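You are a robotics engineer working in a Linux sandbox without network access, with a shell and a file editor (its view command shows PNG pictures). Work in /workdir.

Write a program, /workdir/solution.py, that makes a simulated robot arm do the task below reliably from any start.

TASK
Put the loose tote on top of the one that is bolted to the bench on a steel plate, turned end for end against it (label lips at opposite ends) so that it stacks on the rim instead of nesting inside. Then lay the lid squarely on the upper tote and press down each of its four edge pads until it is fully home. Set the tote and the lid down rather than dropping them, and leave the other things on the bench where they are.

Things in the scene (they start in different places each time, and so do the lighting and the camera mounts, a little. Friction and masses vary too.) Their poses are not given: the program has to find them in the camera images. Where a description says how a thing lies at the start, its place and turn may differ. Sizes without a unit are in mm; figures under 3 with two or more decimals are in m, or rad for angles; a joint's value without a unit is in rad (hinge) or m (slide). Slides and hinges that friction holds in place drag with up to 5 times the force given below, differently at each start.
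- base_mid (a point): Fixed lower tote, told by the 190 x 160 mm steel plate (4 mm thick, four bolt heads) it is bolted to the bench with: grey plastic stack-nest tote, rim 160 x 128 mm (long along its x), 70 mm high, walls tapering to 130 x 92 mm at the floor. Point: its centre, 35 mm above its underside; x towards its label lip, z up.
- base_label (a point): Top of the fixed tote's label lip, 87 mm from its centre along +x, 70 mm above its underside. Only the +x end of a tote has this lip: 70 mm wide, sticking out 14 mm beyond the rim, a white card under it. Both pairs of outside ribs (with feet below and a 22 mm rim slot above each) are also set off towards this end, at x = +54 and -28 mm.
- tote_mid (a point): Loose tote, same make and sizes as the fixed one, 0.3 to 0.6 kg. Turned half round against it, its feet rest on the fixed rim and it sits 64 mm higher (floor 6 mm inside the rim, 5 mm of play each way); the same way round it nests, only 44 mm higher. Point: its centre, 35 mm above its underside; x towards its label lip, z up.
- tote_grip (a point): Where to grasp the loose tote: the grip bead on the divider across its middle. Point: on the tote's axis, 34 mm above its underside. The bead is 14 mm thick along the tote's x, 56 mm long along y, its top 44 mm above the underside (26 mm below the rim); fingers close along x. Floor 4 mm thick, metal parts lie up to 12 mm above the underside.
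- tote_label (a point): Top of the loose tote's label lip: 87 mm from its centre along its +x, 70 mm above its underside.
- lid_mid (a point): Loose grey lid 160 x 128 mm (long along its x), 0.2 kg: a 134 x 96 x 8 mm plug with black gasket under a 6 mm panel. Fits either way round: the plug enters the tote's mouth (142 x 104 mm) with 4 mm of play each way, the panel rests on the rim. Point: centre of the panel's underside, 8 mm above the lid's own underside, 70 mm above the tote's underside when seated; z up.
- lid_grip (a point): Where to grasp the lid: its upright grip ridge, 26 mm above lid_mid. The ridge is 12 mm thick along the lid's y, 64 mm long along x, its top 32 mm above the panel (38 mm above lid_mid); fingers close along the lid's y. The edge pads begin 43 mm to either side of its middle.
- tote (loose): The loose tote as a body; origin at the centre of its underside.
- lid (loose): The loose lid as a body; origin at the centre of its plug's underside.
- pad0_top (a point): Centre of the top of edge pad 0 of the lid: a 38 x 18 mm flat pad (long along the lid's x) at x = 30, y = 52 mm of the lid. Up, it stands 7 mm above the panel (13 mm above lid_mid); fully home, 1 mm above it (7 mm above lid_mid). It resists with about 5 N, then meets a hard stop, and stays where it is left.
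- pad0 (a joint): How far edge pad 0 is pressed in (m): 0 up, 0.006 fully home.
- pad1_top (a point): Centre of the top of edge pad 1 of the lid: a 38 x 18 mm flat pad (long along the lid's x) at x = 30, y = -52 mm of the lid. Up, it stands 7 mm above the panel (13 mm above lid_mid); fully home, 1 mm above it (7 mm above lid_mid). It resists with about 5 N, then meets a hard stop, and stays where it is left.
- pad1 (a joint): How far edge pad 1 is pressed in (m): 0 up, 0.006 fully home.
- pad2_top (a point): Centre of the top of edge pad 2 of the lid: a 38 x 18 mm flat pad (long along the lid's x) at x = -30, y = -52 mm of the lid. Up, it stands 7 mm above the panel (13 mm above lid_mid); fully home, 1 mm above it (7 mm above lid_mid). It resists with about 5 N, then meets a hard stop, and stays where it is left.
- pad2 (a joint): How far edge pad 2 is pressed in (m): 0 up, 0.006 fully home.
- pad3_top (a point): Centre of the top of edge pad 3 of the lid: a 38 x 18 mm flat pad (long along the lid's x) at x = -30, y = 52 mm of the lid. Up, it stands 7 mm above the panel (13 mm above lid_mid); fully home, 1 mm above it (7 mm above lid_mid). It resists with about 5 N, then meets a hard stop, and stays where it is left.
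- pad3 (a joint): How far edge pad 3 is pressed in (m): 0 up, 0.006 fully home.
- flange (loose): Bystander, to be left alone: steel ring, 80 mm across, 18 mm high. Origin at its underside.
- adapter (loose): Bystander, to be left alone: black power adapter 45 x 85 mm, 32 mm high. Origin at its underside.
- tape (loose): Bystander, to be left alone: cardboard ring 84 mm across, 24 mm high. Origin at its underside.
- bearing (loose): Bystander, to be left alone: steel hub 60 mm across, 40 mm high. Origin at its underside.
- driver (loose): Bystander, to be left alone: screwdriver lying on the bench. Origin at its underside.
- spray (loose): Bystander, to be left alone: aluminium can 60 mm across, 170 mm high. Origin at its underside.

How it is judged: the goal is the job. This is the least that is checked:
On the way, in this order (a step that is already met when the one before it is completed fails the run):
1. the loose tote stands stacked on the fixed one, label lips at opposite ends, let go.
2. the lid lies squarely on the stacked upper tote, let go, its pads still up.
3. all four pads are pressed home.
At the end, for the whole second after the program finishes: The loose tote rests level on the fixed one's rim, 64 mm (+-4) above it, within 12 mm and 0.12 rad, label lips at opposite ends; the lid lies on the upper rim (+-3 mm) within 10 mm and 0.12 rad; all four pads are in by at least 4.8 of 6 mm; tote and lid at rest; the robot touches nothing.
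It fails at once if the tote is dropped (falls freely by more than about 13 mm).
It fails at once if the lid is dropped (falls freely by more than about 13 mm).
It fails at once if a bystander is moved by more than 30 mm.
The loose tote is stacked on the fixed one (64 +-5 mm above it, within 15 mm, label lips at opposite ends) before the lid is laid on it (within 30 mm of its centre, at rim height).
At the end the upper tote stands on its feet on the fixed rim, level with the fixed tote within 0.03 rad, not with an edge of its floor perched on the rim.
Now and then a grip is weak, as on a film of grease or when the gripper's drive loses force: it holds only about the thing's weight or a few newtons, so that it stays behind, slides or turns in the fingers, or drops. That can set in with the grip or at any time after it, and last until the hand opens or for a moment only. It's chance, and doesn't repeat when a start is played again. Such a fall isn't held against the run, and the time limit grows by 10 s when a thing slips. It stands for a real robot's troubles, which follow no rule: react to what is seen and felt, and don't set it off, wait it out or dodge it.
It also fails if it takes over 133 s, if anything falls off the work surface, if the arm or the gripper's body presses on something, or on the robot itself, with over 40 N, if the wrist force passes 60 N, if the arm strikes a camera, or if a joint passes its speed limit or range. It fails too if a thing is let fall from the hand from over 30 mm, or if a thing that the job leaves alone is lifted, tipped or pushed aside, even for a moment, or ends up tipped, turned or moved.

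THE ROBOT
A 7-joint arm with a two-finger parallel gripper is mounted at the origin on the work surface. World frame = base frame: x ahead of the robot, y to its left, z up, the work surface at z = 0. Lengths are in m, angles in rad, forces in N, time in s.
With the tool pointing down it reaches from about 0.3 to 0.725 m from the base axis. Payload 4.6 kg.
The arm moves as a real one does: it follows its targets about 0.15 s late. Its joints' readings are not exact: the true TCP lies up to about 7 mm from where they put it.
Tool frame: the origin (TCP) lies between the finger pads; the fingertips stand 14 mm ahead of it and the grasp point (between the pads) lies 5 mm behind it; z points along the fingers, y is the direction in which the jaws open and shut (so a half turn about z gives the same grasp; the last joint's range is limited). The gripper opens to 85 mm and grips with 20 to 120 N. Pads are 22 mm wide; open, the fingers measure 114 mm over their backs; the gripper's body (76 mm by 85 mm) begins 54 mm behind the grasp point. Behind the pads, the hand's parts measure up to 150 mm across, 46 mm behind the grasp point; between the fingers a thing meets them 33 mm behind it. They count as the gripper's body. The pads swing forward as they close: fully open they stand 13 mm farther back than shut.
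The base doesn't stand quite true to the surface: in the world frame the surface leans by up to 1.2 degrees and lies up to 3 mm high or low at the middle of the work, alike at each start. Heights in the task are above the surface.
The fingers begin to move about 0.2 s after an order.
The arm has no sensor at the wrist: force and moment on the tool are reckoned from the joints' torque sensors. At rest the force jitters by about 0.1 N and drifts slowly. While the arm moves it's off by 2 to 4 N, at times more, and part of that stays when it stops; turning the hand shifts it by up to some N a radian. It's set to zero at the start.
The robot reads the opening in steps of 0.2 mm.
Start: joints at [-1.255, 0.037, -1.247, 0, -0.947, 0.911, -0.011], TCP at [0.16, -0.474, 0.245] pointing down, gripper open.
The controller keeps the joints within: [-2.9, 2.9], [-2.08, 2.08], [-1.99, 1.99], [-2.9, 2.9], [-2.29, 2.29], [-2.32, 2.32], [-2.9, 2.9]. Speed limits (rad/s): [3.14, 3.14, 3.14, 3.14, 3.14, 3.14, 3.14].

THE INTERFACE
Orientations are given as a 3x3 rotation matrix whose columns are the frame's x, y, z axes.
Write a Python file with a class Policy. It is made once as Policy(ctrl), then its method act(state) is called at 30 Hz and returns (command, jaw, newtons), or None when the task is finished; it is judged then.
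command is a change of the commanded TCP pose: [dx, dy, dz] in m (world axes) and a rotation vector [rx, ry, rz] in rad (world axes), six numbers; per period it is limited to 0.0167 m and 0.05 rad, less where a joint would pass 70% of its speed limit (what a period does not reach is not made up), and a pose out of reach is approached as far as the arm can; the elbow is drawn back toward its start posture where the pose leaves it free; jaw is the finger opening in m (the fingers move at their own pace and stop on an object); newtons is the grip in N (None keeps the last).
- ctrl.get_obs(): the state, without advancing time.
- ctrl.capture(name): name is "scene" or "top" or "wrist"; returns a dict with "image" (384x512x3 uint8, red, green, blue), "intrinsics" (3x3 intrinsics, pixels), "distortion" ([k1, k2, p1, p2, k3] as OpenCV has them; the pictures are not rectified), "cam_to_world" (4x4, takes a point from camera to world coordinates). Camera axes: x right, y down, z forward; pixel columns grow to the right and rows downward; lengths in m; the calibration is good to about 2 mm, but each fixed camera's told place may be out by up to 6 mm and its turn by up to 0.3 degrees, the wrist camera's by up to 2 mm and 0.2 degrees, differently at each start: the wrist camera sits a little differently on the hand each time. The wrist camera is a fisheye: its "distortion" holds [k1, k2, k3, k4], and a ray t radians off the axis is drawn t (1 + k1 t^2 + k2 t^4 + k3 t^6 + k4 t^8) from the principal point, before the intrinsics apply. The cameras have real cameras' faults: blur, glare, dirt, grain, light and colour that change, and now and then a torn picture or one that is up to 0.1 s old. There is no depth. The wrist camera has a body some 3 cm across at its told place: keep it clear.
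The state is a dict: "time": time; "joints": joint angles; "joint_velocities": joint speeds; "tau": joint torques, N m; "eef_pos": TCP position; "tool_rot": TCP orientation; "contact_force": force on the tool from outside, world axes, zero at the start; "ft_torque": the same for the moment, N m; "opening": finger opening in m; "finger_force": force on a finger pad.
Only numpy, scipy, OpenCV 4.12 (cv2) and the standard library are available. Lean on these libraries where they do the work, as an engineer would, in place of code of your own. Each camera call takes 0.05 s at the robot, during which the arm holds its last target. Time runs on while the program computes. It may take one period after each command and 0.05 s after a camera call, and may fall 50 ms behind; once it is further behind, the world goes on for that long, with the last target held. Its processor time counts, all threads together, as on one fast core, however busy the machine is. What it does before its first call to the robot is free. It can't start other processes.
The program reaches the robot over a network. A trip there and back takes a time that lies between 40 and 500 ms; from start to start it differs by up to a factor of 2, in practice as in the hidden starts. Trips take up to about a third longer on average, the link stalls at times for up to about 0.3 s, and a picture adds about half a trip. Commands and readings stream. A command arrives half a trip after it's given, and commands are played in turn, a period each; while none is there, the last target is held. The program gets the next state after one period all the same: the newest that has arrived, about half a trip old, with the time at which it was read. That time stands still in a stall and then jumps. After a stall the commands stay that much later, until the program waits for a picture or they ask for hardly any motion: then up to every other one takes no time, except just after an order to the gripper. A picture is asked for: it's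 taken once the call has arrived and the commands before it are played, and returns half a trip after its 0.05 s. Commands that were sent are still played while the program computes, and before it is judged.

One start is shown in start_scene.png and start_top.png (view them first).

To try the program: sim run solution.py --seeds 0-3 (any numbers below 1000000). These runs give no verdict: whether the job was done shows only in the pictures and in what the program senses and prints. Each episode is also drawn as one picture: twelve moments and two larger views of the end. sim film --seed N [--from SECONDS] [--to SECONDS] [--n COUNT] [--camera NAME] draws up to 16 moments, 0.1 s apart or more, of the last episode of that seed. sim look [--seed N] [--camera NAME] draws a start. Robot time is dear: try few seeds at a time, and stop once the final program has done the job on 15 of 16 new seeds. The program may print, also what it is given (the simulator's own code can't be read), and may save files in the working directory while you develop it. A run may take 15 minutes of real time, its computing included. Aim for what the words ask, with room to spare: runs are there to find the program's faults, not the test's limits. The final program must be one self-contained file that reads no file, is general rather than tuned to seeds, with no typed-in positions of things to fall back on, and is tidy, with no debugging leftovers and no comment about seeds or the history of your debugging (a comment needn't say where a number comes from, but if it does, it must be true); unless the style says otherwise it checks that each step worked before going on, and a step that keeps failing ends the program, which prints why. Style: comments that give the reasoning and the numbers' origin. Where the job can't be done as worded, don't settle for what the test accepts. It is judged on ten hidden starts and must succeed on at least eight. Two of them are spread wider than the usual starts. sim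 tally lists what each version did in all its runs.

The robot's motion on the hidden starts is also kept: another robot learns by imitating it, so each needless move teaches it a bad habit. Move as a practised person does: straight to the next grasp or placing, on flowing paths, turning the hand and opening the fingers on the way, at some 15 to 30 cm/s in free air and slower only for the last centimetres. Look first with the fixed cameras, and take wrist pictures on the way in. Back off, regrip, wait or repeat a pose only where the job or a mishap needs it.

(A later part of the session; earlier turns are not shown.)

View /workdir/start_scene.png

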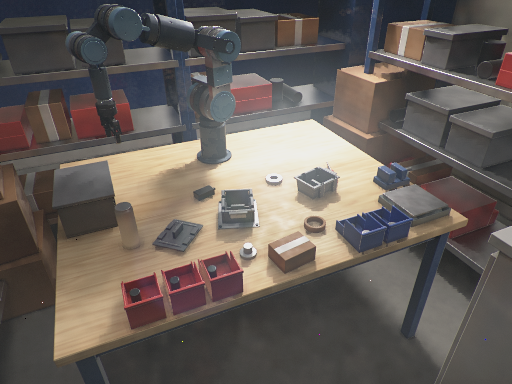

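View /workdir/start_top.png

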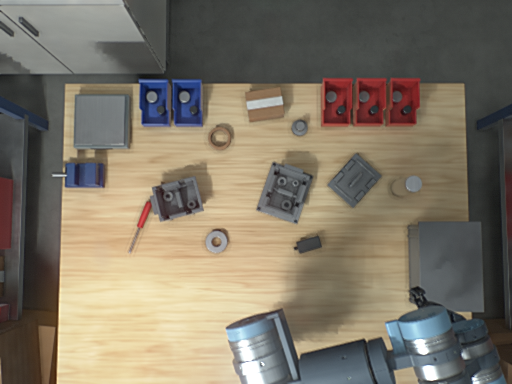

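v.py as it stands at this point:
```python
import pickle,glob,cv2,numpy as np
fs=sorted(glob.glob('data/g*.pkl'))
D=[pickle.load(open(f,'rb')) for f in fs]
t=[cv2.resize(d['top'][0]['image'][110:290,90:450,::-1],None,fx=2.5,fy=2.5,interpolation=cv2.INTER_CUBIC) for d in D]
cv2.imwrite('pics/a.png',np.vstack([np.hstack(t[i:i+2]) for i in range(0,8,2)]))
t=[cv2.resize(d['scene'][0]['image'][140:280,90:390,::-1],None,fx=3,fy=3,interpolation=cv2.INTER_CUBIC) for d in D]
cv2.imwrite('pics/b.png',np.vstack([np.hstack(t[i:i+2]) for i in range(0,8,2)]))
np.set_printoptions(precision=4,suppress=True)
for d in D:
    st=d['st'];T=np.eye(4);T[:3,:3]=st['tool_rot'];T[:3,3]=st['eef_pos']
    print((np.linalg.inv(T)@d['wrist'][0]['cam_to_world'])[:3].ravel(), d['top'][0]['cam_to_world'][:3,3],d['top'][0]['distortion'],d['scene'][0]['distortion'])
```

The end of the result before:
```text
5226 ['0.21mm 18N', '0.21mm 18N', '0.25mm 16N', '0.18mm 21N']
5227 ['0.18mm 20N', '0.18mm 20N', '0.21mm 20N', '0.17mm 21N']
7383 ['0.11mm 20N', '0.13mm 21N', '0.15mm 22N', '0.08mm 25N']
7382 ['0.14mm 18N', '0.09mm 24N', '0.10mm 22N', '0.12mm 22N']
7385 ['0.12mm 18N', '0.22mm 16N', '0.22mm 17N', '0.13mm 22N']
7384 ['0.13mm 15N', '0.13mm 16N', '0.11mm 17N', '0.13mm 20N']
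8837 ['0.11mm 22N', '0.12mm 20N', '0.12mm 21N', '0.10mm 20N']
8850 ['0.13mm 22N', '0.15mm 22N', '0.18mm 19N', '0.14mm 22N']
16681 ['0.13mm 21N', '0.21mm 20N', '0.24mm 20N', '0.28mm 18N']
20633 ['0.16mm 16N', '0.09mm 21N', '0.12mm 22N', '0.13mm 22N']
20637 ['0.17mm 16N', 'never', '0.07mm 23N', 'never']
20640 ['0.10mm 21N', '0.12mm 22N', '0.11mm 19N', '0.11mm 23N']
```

```bash
cd /workdir; sim run solution.py --seeds 200-207
```

```text
seed 200: ran (39.36 s, 0.43 s of it while the program computed)
  peaks (forces smoothed over 0.04 s; joint_speed as a share of its limit): {'wrist_N': 36.12, 'joint_speed': 0.49}
  printed:
    37.9 s: done: tote stacked, lid on, four pads home
seed 201: ran (39.8 s, 0.38 s of it while the program computed)
  peaks (forces smoothed over 0.04 s; joint_speed as a share of its limit): {'wrist_N': 30.83, 'joint_speed': 0.54}
  printed:
    38.3 s: done: tote stacked, lid on, four pads home
seed 202: ran (38.61 s, 0.43 s of it while the program computed)
  peaks (forces smoothed over 0.04 s; joint_speed as a share of its limit): {'wrist_N': 33.01, 'joint_speed': 0.42}
  printed:
    37.2 s: done: tote stacked, lid on, four pads home
seed 203: ran (41.42 s, 0.43 s of it while the program computed)
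  peaks (forces smoothed over 0.04 s; joint_speed as a share of its limit): {'wrist_N': 38.24, 'joint_speed': 0.29}
  printed:
    39.9 s: done: tote stacked, lid on, four pads home
seed 204: ran (41.39 s, 0.38 s of it while the program computed)
  peaks (forces smoothed over 0.04 s; joint_speed as a share of its limit): {'wrist_N': 38.2, 'joint_speed': 0.48}
  printed:
    39.9 s: done: tote stacked, lid on, four pads home
seed 205: ran (45.43 s, 0.43 s of it while the program computed)
  peaks (forces smoothed over 0.04 s; joint_speed as a share of its limit): {'wrist_N': 32.51, 'joint_speed': 0.32}
  printed:
    43.9 s: done: tote stacked, lid on, four pads home
seed 206: ran (41.27 s, 0.42 s of it while the program computed)
  peaks (forces smoothed over 0.04 s; joint_speed as a share of its limit): {'wrist_N': 33.66, 'joint_speed': 0.25}
  printed:
    39.8 s: done: tote stacked, lid on, four pads home
seed 207: ran (43.18 s, 0.55 s of it while the program computed)
  peaks (forces smoothed over 0.04 s; joint_speed as a share of its limit): {'wrist_N': 34.93, 'joint_speed': 0.5}
  printed:
    41.6 s: done: tote stacked, lid on, four pads home
seed 200 drawn, picture: /workdir/pics/film_31_200.png
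seed 201 drawn, picture: /workdir/pics/film_31_201.png
seed 202 drawn, picture: /workdir/pics/film_31_202.png
seed 203 drawn, picture: /workdir/pics/film_31_203.png
seed 204 drawn, picture: /workdir/pics/film_31_204.png
seed 205 drawn, picture: /workdir/pics/film_31_205.png
seed 206 drawn, picture: /workdir/pics/film_31_206.png
seed 207 drawn, picture: /workdir/pics/film_31_207.png
8 run
```

```bash
cd /workdir; cat > ends.py <<'E'
import sys,cv2,numpy as np
t=[]
for f in sys.argv[1:]:
    im=cv2.imread(f);r=lambda a:cv2.resize(a,(450,338),interpolation=cv2.INTER_CUBIC)
    a=r(im[50:190,55:242]);b=r(im[500:640,955:1142]);c=r(im[765:1005,135:455]);d=r(im[780:1050,740:1100])
    cv2.putText(a,f[-7:-4],(5,25),0,.8,(255,0,255),2);t.append(np.hstack([a,b,c,d]))
cv2.imwrite('pics/a.png',np.vstack(t[:4]));cv2.imwrite('pics/b.png',np.vstack(t[4:]))
E
python3 ends.py pics/film_31_20*.png
```

View /workdir/pics/a.png

View /workdir/pics/b.png

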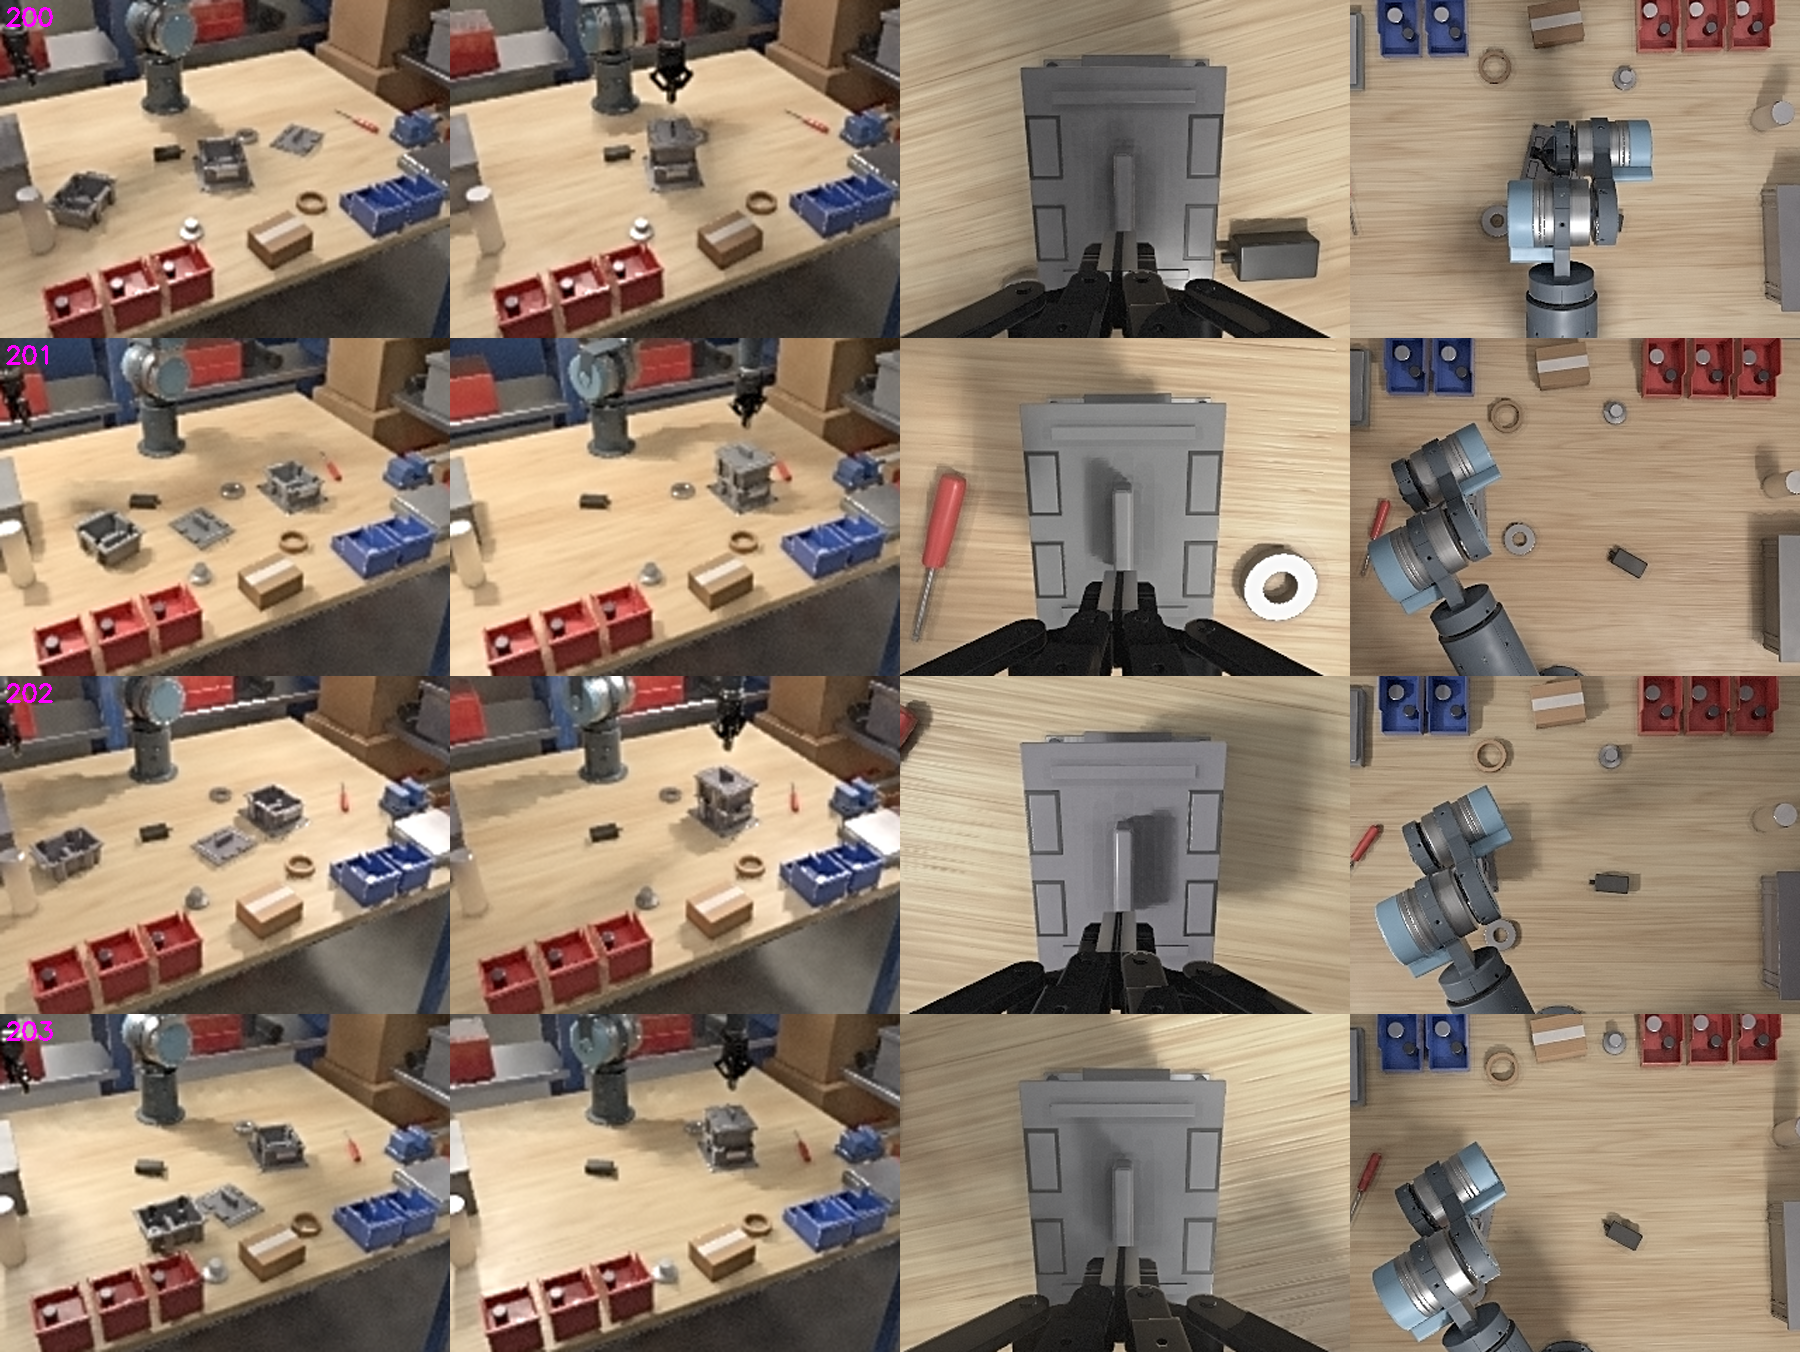

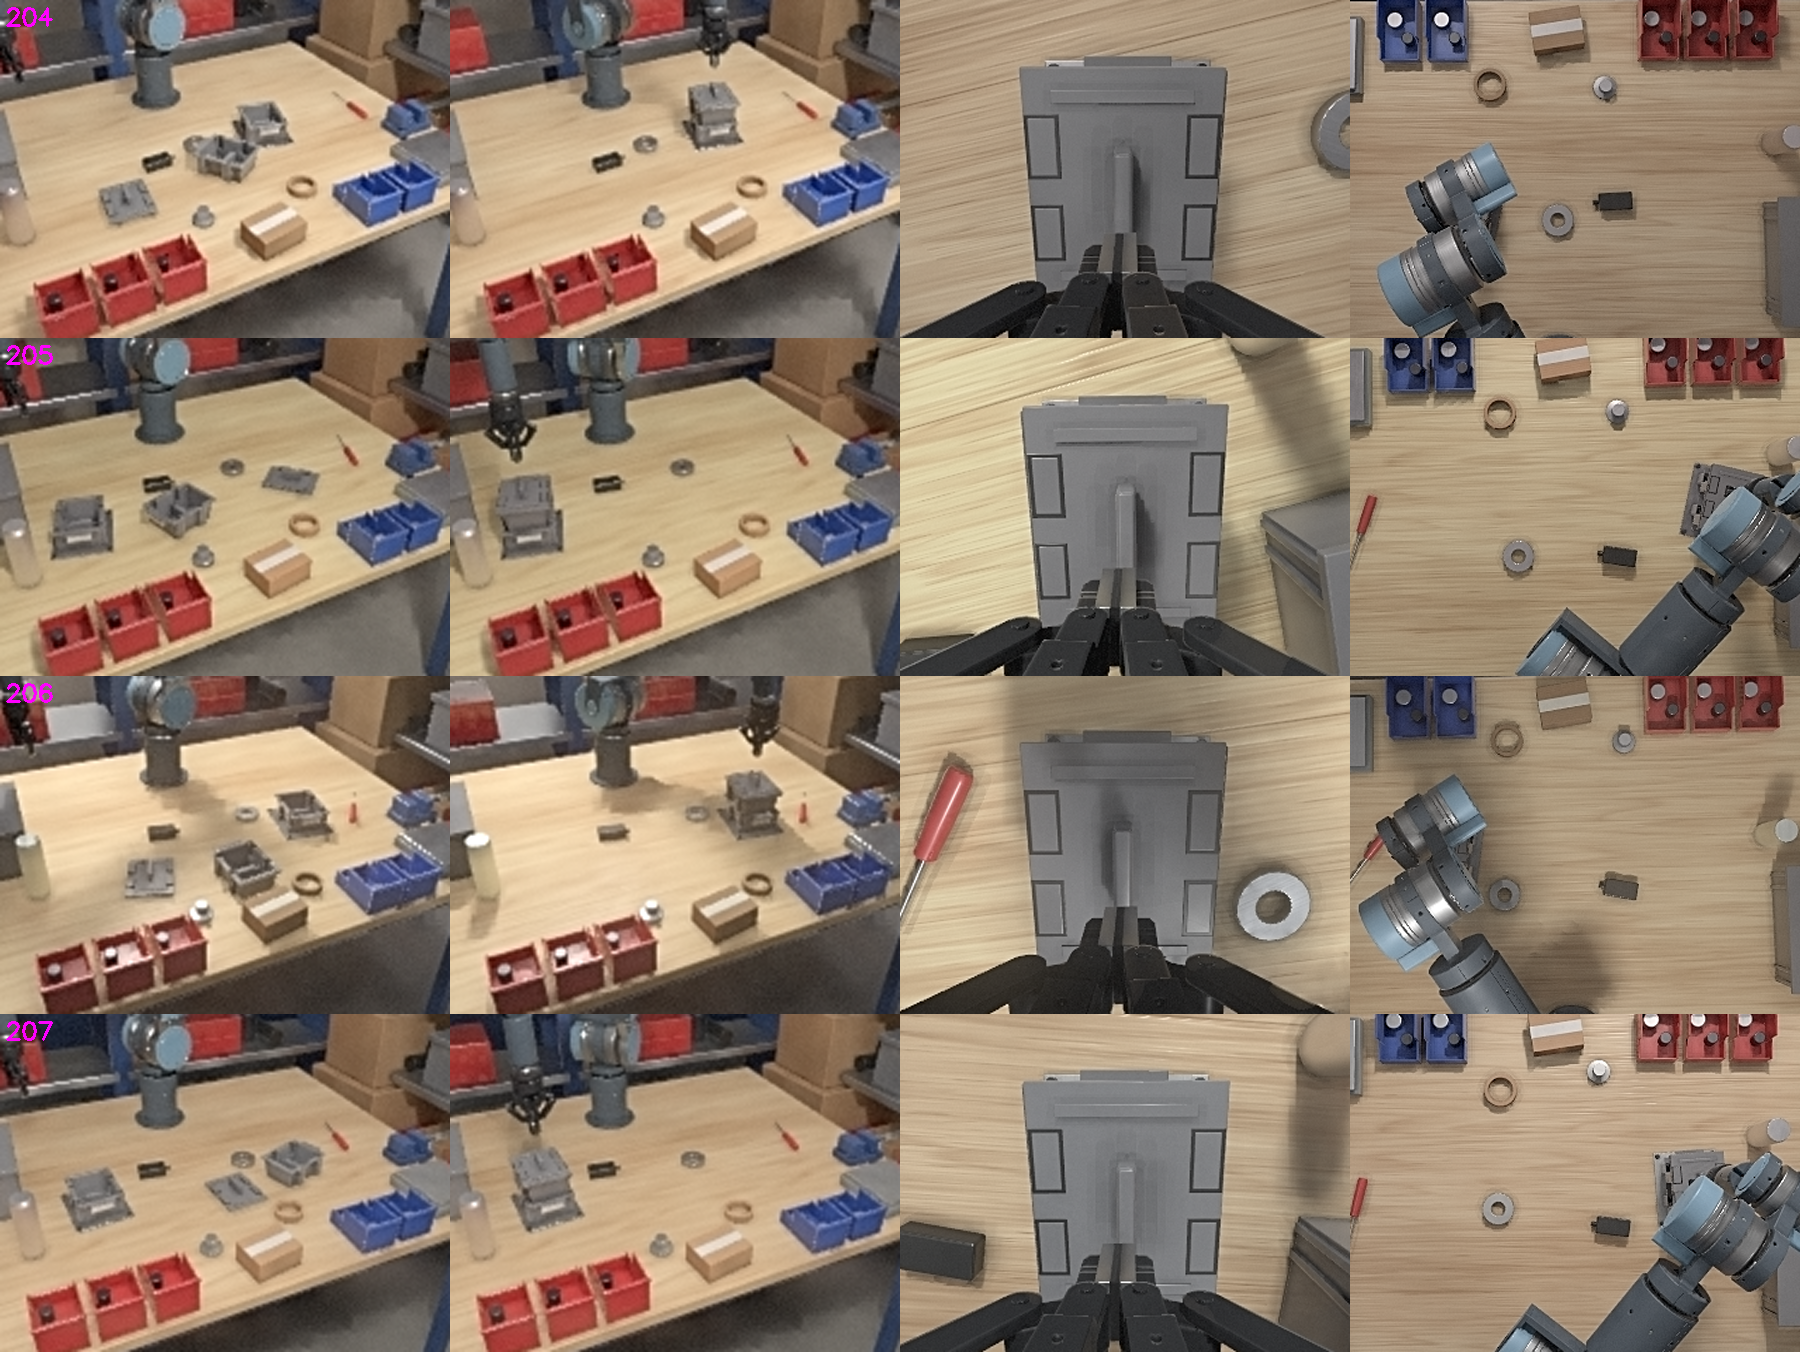

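```bash
cd /workdir; sim run solution.py --seeds 208-215; python3 ends.py $(ls pics/film_*_2{08,09,10,11,12,13,14,15}.png)
```

View /workdir/pics/a.png

View /workdir/pics/b.png

```text
seed 208: ran (48.38 s, 0.49 s of it while the program computed)
  peaks (forces smoothed over 0.04 s; joint_speed as a share of its limit): {'wrist_N': 35.67, 'joint_speed': 0.26}
  printed:
    7.3 s: the tote has slipped out of the fingers
    46.8 s: done: tote stacked, lid on, four pads home
seed 209: ran (39.77 s, 0.42 s of it while the program computed)
  peaks (forces smoothed over 0.04 s; joint_speed as a share of its limit): {'wrist_N': 31.86, 'joint_speed': 0.54}
  printed:
    38.4 s: done: tote stacked, lid on, four pads home
seed 210: ran (42.13 s, 0.44 s of it while the program computed)
  peaks (forces smoothed over 0.04 s; joint_speed as a share of its limit): {'wrist_N': 35.08, 'joint_speed': 0.46}
  printed:
    40.7 s: done: tote stacked, lid on, four pads home
seed 211: ran (41.25 s, 0.43 s of it while the program computed)
  peaks (forces smoothed over 0.04 s; joint_speed as a share of its limit): {'wrist_N': 32.2, 'joint_speed': 0.4}
  printed:
    39.8 s: done: tote stacked, lid on, four pads home
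seed 212: ran (39.57 s, 0.53 s of it while the program computed)
  peaks (forces smoothed over 0.04 s; joint_speed as a share of its limit): {'wrist_N': 35.46, 'joint_speed': 0.46}
  printed:
    38.0 s: done: tote stacked, lid on, four pads home
seed 213: ran (41.75 s, 0.51 s of it while the program computed)
  peaks (forces smoothed over 0.04 s; joint_speed as a share of its limit): {'wrist_N': 30.14, 'joint_speed': 0.52}
  printed:
    40.3 s: done: tote stacked, lid on, four pads home
seed 214: ran (39.93 s, 0.46 s of it while the program computed)
  peaks (forces smoothed over 0.04 s; joint_speed as a share of its limit): {'wrist_N': 31.89, 'joint_speed': 0.54}
  printed:
    38.5 s: done: tote stacked, lid on, four pads home
seed 215: ran (38.32 s, 0.34 s of it while the program computed)
  peaks (forces smoothed over 0.04 s; joint_speed as a share of its limit): {'wrist_N': 35.69, 'joint_speed': 0.48}
  printed:
    36.9 s: done: tote stacked, lid on, four pads home
seed 208 drawn, picture: /workdir/pics/film_39_208.png
seed 209 drawn, picture: /workdir/pics/film_39_209.png
seed 210 drawn, picture: /workdir/pics/film_39_210.png
seed 211 drawn, picture: /workdir/pics/film_39_211.png
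seed 212 drawn, picture: /workdir/pics/film_39_212.png
seed 213 drawn, picture: /workdir/pics/film_39_213.png
seed 214 drawn, picture: /workdir/pics/film_39_214.png
seed 215 drawn, picture: /workdir/pics/film_39_215.png
8 run
```

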